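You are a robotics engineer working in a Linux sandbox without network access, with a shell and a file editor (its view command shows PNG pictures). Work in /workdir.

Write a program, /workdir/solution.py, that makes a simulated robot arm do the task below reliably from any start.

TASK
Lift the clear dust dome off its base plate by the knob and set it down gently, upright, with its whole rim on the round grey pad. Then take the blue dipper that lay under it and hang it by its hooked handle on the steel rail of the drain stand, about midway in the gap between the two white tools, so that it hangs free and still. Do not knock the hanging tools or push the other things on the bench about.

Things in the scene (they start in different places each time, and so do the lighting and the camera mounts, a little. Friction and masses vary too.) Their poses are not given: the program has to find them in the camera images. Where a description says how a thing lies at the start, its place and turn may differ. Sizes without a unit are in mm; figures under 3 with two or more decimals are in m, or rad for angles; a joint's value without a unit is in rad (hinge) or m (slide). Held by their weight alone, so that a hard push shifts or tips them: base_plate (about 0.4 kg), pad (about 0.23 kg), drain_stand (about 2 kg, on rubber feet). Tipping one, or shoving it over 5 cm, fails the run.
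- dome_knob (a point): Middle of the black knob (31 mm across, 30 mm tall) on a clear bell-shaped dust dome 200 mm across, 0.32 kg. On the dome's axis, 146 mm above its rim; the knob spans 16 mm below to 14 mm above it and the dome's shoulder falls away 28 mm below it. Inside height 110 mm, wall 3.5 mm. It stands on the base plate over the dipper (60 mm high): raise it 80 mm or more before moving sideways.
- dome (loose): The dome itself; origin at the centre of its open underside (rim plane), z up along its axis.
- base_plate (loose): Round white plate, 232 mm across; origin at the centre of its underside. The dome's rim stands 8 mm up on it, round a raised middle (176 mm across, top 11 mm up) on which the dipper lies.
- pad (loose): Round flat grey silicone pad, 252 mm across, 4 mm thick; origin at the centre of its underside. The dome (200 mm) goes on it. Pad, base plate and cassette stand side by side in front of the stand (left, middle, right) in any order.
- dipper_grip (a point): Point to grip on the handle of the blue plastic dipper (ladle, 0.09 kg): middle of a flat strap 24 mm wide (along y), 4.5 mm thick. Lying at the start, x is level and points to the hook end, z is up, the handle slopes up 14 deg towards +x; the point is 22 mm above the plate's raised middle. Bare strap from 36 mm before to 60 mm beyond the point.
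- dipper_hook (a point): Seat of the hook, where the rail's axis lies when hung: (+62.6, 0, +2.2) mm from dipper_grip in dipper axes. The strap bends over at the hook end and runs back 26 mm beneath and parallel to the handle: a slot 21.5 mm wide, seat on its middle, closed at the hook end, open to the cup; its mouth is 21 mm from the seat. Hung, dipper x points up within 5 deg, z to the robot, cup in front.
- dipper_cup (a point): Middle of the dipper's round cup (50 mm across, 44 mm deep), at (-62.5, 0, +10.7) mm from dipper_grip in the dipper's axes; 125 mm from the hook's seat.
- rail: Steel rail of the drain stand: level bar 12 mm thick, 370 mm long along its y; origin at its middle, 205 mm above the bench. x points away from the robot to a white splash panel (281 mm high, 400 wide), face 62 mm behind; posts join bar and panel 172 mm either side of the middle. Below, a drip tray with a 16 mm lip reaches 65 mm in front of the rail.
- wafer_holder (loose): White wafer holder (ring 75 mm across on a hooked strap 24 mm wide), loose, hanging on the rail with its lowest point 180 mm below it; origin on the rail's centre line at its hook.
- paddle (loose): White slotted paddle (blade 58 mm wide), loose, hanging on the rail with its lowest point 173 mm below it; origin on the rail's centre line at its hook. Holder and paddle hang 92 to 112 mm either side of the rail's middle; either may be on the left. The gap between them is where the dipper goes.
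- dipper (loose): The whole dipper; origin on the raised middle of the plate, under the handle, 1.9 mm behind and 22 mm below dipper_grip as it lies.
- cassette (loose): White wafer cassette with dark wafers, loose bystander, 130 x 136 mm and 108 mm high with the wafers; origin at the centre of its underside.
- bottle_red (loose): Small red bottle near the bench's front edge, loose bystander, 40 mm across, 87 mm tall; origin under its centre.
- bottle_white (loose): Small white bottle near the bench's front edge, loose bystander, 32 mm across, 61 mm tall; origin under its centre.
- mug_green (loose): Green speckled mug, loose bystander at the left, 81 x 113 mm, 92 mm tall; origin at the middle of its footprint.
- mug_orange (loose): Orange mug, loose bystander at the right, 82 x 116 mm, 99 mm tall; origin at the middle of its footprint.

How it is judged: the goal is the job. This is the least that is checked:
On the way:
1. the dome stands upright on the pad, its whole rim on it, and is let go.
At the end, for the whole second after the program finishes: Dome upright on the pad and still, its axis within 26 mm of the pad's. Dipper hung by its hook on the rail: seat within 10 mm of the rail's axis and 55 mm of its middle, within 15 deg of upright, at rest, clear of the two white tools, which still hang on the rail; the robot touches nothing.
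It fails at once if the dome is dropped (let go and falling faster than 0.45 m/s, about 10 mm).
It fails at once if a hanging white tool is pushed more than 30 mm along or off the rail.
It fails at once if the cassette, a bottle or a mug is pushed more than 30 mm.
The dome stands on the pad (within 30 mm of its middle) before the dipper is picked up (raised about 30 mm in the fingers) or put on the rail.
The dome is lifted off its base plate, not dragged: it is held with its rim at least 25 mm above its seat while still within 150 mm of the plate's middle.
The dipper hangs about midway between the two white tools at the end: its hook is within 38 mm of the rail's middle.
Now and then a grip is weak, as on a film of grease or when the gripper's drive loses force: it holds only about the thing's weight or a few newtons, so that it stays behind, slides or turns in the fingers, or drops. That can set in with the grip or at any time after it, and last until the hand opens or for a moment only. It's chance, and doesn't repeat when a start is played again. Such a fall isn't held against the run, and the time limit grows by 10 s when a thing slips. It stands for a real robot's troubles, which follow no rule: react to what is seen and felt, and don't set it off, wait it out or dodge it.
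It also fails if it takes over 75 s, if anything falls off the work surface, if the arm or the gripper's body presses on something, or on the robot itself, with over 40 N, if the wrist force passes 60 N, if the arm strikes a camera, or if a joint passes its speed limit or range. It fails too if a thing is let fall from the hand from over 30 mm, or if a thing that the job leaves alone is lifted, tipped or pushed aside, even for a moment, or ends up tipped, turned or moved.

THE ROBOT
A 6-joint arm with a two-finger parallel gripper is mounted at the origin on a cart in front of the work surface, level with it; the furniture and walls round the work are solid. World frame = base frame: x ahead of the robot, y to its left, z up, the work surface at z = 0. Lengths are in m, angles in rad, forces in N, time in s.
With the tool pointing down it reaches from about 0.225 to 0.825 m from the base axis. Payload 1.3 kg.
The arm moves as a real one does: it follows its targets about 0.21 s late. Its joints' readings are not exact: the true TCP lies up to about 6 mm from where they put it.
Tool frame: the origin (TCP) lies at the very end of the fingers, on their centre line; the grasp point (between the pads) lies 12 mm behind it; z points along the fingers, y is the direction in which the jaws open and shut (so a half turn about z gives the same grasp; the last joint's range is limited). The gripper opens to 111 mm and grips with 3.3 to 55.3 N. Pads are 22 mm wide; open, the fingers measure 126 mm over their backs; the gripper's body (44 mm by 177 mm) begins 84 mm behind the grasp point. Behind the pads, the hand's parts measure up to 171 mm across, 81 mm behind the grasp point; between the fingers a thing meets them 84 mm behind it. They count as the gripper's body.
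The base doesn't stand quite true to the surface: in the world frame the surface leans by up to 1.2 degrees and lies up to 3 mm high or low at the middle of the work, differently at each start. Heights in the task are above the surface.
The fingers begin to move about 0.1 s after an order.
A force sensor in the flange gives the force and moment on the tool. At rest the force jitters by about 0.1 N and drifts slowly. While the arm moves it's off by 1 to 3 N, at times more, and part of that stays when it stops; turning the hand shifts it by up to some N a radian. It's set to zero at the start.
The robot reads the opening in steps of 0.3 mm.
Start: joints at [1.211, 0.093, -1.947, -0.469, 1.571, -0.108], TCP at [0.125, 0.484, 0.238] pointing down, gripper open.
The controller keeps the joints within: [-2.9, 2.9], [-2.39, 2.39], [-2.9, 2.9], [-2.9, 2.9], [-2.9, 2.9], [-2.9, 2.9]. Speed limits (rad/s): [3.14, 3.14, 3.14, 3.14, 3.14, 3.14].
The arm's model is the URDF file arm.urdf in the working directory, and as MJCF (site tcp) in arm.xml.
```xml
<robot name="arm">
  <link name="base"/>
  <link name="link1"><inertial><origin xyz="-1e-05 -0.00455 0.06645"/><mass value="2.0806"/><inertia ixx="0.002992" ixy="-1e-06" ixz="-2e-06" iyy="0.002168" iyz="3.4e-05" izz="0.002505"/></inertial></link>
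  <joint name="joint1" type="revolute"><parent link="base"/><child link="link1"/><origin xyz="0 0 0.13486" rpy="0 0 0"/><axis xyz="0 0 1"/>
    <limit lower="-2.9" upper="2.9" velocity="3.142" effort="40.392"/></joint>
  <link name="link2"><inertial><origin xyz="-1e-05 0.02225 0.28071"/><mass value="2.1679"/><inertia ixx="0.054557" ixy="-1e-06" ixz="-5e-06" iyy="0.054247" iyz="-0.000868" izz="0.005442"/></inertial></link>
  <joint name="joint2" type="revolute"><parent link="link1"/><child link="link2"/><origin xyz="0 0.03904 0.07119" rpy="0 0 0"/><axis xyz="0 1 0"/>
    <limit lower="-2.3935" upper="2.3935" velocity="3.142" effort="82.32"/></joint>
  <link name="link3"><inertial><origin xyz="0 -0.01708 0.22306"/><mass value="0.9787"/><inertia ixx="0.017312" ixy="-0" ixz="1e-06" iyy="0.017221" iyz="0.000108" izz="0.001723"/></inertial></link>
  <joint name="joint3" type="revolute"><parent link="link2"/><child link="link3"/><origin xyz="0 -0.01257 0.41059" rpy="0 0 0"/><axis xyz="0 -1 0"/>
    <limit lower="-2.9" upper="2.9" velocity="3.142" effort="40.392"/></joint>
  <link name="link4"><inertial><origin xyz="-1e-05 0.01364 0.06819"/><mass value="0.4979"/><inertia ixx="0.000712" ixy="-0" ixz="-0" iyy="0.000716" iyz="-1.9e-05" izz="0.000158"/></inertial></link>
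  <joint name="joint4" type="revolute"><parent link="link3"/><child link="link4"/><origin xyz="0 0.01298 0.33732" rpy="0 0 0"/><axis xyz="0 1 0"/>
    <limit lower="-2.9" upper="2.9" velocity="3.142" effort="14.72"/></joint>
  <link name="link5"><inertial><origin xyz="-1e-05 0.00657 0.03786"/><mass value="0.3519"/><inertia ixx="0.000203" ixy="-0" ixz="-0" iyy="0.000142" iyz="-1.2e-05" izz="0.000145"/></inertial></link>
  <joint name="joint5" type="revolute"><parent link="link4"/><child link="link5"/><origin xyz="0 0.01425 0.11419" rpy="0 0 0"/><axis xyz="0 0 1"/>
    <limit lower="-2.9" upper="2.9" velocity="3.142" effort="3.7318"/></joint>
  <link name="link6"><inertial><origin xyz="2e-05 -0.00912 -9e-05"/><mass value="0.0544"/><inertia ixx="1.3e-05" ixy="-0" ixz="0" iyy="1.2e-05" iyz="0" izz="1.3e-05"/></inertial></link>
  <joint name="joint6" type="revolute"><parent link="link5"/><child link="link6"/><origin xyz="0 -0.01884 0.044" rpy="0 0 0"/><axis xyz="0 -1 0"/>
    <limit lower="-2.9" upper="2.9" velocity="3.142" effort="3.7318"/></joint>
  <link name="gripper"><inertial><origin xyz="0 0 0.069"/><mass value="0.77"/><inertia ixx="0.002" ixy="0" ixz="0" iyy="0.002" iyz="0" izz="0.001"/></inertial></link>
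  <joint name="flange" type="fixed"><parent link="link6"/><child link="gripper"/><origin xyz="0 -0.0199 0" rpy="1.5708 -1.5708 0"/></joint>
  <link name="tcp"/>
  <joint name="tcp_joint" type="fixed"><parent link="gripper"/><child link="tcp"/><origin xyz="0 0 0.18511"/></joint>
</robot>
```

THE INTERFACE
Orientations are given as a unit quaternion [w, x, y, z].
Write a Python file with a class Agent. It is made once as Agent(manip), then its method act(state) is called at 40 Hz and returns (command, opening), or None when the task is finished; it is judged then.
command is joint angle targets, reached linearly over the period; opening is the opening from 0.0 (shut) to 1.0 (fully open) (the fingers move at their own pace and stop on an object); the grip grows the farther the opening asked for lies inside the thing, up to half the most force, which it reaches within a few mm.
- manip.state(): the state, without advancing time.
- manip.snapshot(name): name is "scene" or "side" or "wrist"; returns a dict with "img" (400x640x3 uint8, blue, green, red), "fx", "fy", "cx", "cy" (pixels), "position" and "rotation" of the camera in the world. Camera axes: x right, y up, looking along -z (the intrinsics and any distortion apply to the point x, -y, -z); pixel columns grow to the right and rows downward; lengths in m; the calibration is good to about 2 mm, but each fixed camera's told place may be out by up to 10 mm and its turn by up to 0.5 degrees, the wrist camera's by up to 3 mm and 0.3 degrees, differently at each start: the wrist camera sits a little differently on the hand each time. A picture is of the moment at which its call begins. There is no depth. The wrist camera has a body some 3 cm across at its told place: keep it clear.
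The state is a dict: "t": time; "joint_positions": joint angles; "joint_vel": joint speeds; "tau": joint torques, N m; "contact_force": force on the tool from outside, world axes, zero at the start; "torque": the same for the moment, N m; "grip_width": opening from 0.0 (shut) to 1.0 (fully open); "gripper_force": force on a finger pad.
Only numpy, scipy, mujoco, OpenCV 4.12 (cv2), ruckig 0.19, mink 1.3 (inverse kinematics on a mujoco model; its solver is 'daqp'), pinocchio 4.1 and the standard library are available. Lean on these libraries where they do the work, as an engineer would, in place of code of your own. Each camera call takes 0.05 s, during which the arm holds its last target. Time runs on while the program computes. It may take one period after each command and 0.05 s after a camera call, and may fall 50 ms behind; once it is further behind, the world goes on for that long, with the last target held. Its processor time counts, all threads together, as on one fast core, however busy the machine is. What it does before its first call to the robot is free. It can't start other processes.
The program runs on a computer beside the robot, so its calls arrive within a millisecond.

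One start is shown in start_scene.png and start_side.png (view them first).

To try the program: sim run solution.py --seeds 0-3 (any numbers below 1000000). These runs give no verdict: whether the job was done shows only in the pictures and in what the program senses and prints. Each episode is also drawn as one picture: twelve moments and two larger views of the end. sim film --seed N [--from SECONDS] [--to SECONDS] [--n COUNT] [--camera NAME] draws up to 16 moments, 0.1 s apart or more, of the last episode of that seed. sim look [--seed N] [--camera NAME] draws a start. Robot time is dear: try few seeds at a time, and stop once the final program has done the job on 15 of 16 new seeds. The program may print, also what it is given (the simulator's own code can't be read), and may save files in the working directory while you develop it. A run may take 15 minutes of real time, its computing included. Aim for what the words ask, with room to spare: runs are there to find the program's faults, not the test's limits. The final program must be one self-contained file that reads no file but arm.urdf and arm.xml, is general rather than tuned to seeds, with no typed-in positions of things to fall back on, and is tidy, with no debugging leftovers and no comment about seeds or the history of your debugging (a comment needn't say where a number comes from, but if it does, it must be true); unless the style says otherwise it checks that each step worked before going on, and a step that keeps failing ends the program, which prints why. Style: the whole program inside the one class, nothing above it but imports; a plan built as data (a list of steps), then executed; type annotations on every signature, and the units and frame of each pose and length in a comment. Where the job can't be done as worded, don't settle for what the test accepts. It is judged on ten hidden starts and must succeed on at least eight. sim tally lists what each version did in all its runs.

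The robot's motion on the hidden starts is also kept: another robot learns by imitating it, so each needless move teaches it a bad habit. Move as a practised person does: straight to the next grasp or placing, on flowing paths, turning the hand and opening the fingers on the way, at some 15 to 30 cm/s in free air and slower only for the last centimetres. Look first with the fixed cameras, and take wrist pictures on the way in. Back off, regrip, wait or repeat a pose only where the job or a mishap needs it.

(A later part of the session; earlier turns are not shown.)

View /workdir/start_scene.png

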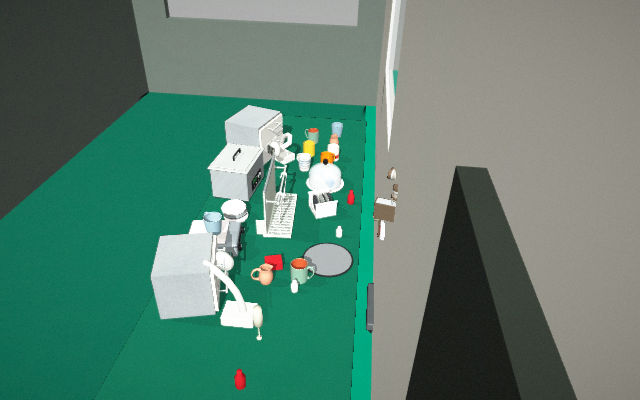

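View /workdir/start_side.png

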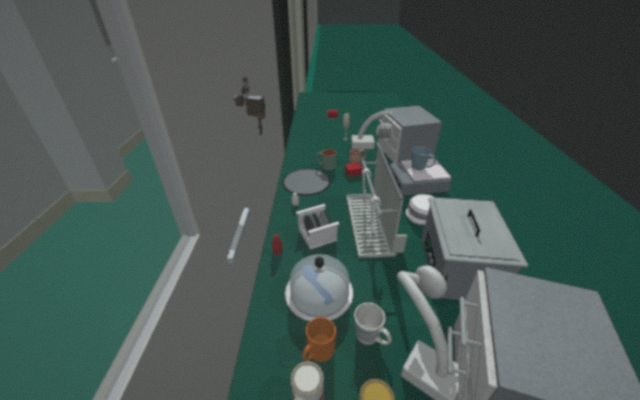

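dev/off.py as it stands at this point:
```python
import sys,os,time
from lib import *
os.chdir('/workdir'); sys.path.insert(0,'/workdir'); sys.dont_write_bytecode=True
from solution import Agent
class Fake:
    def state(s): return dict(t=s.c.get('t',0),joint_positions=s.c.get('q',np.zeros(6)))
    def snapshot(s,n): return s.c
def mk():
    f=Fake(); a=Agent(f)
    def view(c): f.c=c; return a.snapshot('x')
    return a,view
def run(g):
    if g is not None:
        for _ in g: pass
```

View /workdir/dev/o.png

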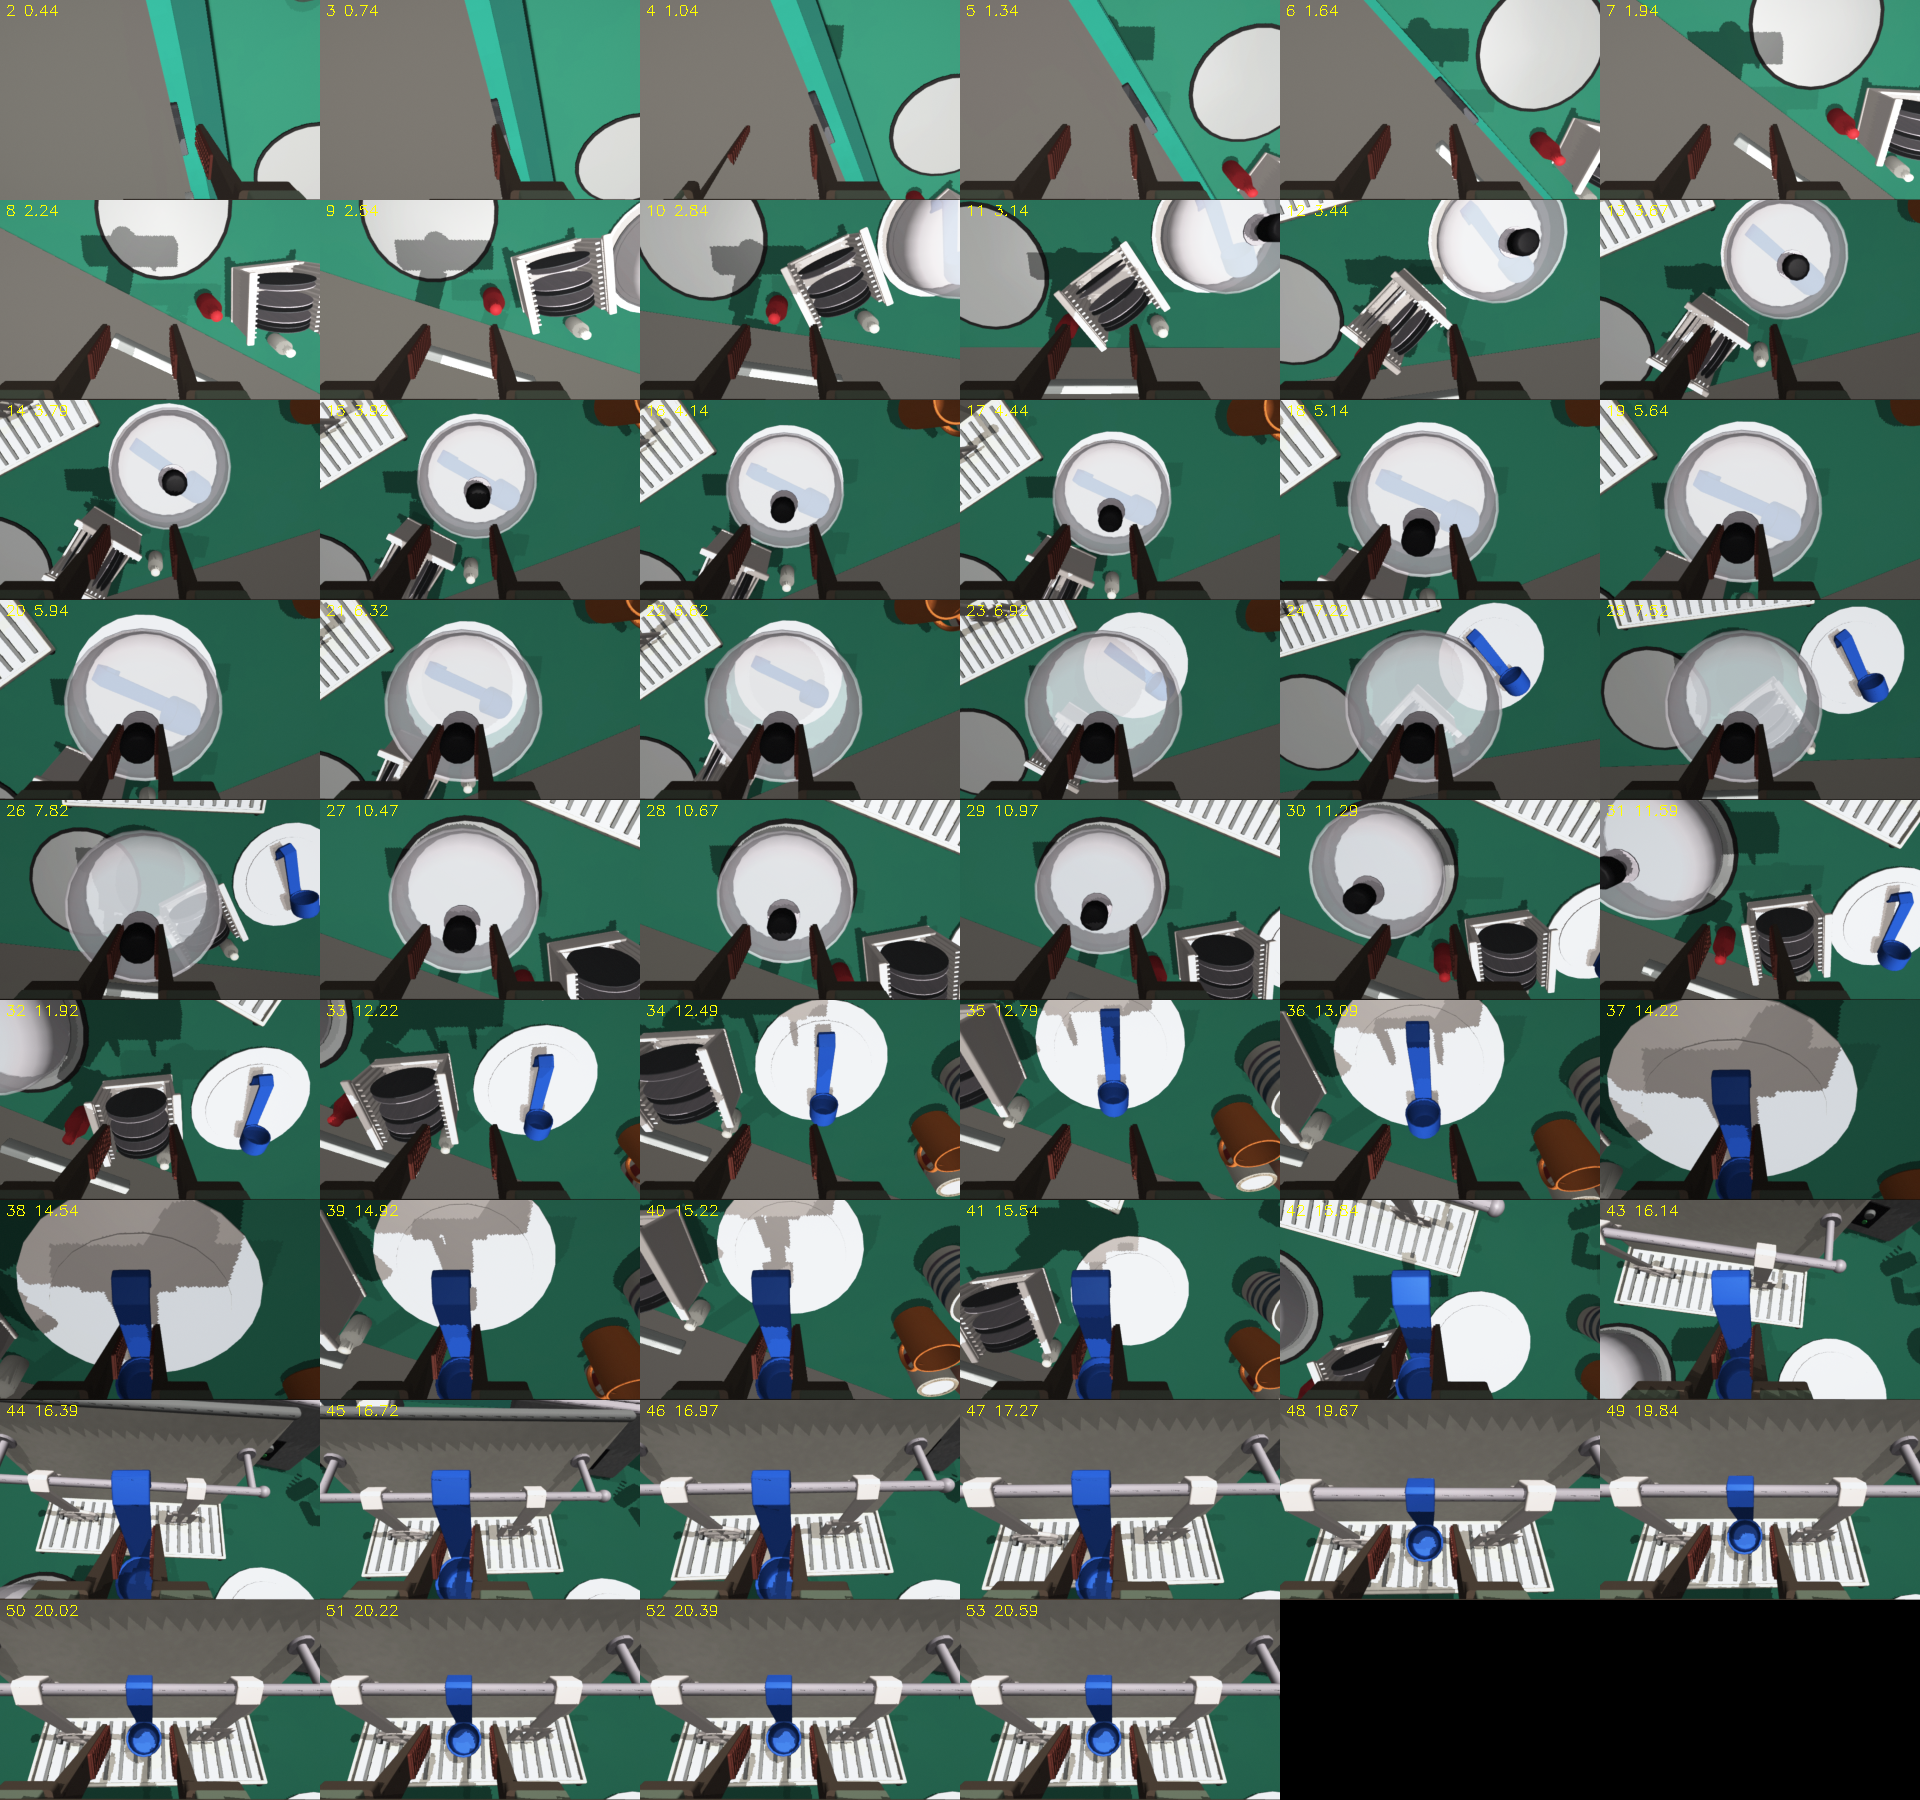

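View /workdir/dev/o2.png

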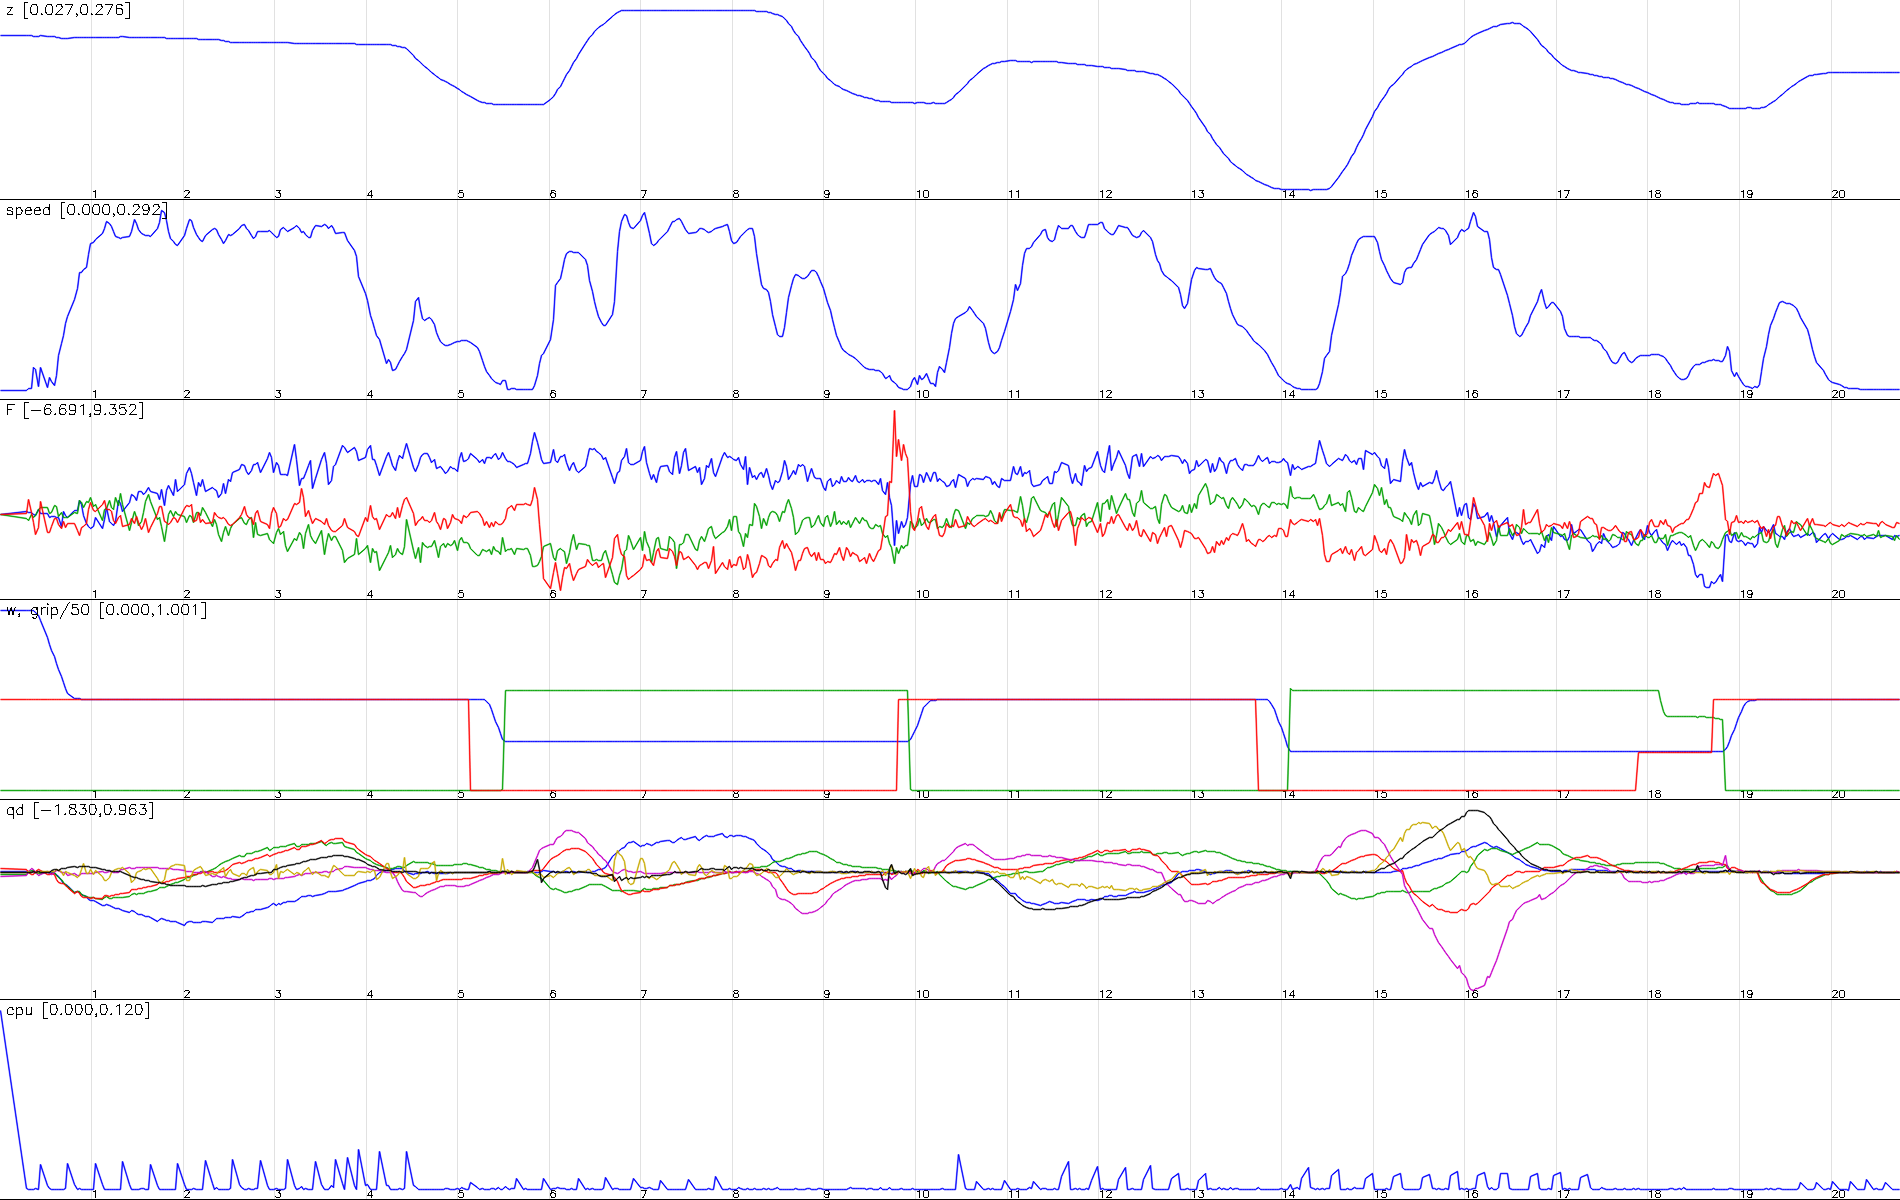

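```bash
cd /workdir/dev; cat > a.py <<'E'
from off import *
import glob
from scipy.optimize import least_squares
for fn in ['dev/d2/0.pkl']+glob.glob('dev/logs/*.pkl'):
    d=load(fn); L=d['log']; t=np.array([l['t'] for l in L]); Q=np.array([l['joint_positions'] for l in L]); C=np.array([l['cmd'] for l in L])
    tc=np.r_[t[1:],t[-1]+.025]; S=[]
    for j in range(6):
        tt=np.arange(0,t[-1],0.005); c=np.interp(tt,tc,C[:,j])
        from scipy.signal import lfilter
        def m(x):
            k=np.exp(-0.005/x[1]); y=lfilter([1-k],[1,-k],c-c[0])+c[0]; return np.interp(t-x[0],tt,y)-Q[:,j]
        r=least_squares(m,[0.1,0.1]); print(j,r.x,r.x.sum().round(3),r.fun.std().round(4),abs(r.fun).max().round(4)); S.append(r.fun)
plot([('res',np.array(S).T),('cmd v',np.gradient(C,tc,axis=0))],t,'dev/o2.png',1900,400)
for l in L:
    if 17.8<l['t']<18.9: print(round(l['t'],3),round(l['open']*1000,2),round(l['grip_width']*111,2),round(l['gripper_force'],1),l['contact_force'].round(1),l['torque'].round(2))
Z=lambda i,x,y,w,k:cv2.convertScaleAbs(cv2.resize(d['pics'][i]['img'][y:y+w,x:x+w],(400,400),interpolation=cv2.INTER_CUBIC),alpha=k)
print(d['pics'][13]['img'][105:165:4,365:420:4].max(2))
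cv2.imwrite('dev/o.png',np.hstack([Z(12,440,40,90,2),Z(13,345,90,90,2),Z(18,200,200,160,2),d['pics'][47]['img']]))
E
python3 a.py
```

View /workdir/dev/o.png

View /workdir/dev/o2.png

```text
0 [0.1271 0.0922] 0.219 0.0025 0.0089
1 [0.0978 0.1252] 0.223 0.0029 0.0094
2 [0.0915 0.1363] 0.228 0.0028 0.0103
3 [0.0788 0.1367] 0.215 0.0021 0.0067
4 [0.0622 0.1592] 0.221 0.0034 0.0186
5 [0.0852 0.1221] 0.207 0.0026 0.0112
0 [0.1109 0.0991] 0.21 0.0035 0.0107
1 [0.1175 0.1101] 0.228 0.003 0.0089
2 [0.0952 0.1311] 0.226 0.0038 0.011
3 [0.0833 0.1319] 0.215 0.0026 0.0076
4 [0.0481 0.174 ] 0.222 0.0045 0.0189
5 [0.1024 0.1052] 0.208 0.0024 0.014
17.817 0.0 23.54 27.6 [-2.7 -1.7 -1.5] [-0.16  0.69  0.06]
17.842 0.0 23.54 27.6 [-2.3 -2.1 -2.2] [-0.19  0.69  0.03]
17.867 0.0 23.54 27.6 [-2.1 -2.6 -2.2] [-0.18  0.66  0.03]
17.892 23.24 23.54 27.6 [-1.6 -2.8 -2. ] [-0.18  0.63  0.  ]
17.917 23.24 23.54 27.6 [-1.3 -2.3 -1.3] [-0.15  0.64  0.03]
17.942 23.24 23.54 27.6 [-2.  -2.3 -1.6] [-0.16  0.66  0.03]
17.967 23.24 23.54 27.6 [-2.1 -1.8 -1.9] [-0.15  0.66  0.04]
17.992 23.24 23.54 27.6 [-0.9 -2.1 -1.6] [-0.17  0.62 -0.  ]
18.017 23.24 23.54 27.6 [-1.6 -2.  -0.7] [-0.19  0.66  0.02]
18.042 23.24 23.54 27.6 [-1.8 -1.9 -0.4] [-0.19  0.68  0.02]
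18.067 23.24 23.54 27.6 [-1.5 -2.4 -1. ] [-0.19  0.66  0.01]
18.092 23.24 23.54 27.6 [-1.3 -2.5 -1. ] [-0.2   0.66  0.01]
18.117 23.24 23.54 27.6 [-2. -2. -1.] [-0.17  0.68  0.04]
18.142 23.24 23.54 24.8 [-2.2 -2.1 -0.5] [-0.17  0.69  0.03]
18.167 23.24 23.81 21.7 [-2.6 -2.1 -0.8] [-0.15  0.69  0.05]
18.192 23.24 23.81 20.8 [-2.7 -1.8 -0.4] [-0.16  0.7   0.04]
18.217 23.24 23.81 20.4 [-3.2 -2.7 -1. ] [-0.16  0.7   0.04]
18.242 23.24 23.81 20.4 [-2.5 -1.8 -1.1] [-0.17  0.67  0.02]
18.267 23.24 23.81 20.3 [-2.2 -1.8 -1.5] [-0.16  0.68  0.03]
18.292 23.24 23.81 20.3 [-2.5 -1.7 -1.1] [-0.15  0.66  0.03]
18.317 23.24 23.81 20.3 [-2.7 -1.6 -1. ] [-0.15  0.68  0.03]
18.342 23.24 23.81 20.3 [-2.4 -1.6 -0.9] [-0.13  0.67  0.04]
18.367 23.24 23.81 20.3 [-2.7 -1.6 -0.8] [-0.14  0.69  0.04]
18.392 23.24 23.81 20.3 [-2.5 -1.7 -0.8] [-0.14  0.69  0.04]
18.417 23.24 23.81 20.3 [-2.9 -1.8 -0.4] [-0.14  0.65  0.05]
18.442 23.24 23.81 20.3 [-3.6 -2.  -0.4] [-0.15  0.63  0.04]
18.467 23.24 23.81 20.3 [-3.6 -1.8 -0.1] [-0.14  0.61  0.05]
18.492 23.24 23.81 20.4 [-4.4 -2.7  0.6] [-0.15  0.57  0.05]
18.517 23.24 23.81 20.4 [-5.3 -3.2  1.1] [-0.16  0.53  0.03]
18.542 23.24 23.81 20.3 [-5.6 -2.8  1.2] [-0.15  0.53  0.01]
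18.567 23.24 23.81 20.3 [-5.3 -2.4  1.9] [-0.17  0.48  0.01]
18.592 23.24 23.81 20.3 [-5.3 -2.2  1.9] [-0.13  0.41  0.01]
18.617 23.24 23.81 20.3 [-6.4 -2.3  2.9] [-0.15  0.43  0.02]
18.642 23.24 23.81 20.3 [-6.5 -2.6  2.6] [-0.16  0.4   0.  ]
18.667 23.24 23.81 20.2 [-6.4 -2.9  2.4] [-0.16  0.36  0.01]
18.692 23.24 23.81 20.2 [-5.9 -2.4  3.2] [-0.15  0.32 -0.01]
18.717 56.0 23.81 20.1 [-6.1 -2.5  3.7] [-0.15  0.27 -0.02]
18.742 56.0 23.81 20.0 [-6.  -2.9  3.6] [-0.17  0.29 -0.01]
18.767 56.0 23.81 19.8 [-5.6 -3.   3.7] [-0.19  0.29 -0.02]
18.792 56.0 23.81 19.7 [-5.3 -2.7  3.1] [-0.18  0.34  0.  ]
18.817 56.0 23.81 19.6 [-5.9 -2.2  2.7] [-0.18  0.38  0.02]
18.842 56.0 24.91 0.0 [-1.8 -1.6 -0.4] [-0.15  0.57  0.04]
18.867 56.0 27.1 0.0 [-1.7 -1.4 -0.6] [-0.15  0.54  0.03]
18.892 56.0 30.11 0.0 [-2.3 -1.3 -1.8] [-0.15  0.65  0.03]
[[216 230 199 146 232 228 237 237 241 222 235 235 235 235]
 [146 146 144 110  62  16   8  39  84 207 223 235 235 236]
 [147 138  88   7  12  16  19  20  21  23  21 199 235 235]
 [149  79  10  13  20  25  31  41  41  34  27  21 138 236]
 [132   8  13  20  27  49  68  65  63  60  50  29  22 234]
 [ 69   6  18  24  54  66  65  62  61  58  57  50  24 100]
 [ 19  12  21  32  68  65  64  61  61  58  55  51  38  23]
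 [ 22  13  20  51  65  65  64  63  59  57  55  53  41  21]
 [ 21  15  23  50  63  62  61  60  59  56  54  52  39  22]
 [ 68  16  23  49  60  58  58  57  57  54  51  49  32  60]
 [142  12  20  32  58  58  57  54  54  51  50  46  20 213]
 [208 173  16  22  43  55  54  53  50  50  47  29  47 229]
 [198 234 153  19  21  34  45  48  46  38  25  56 226 228]
 [235 233 217 213  25  21  20  24  23  24  89 227 229 229]
 [236 236 235 236 222 219 190 139 212 226 228 228 229 228]]
```

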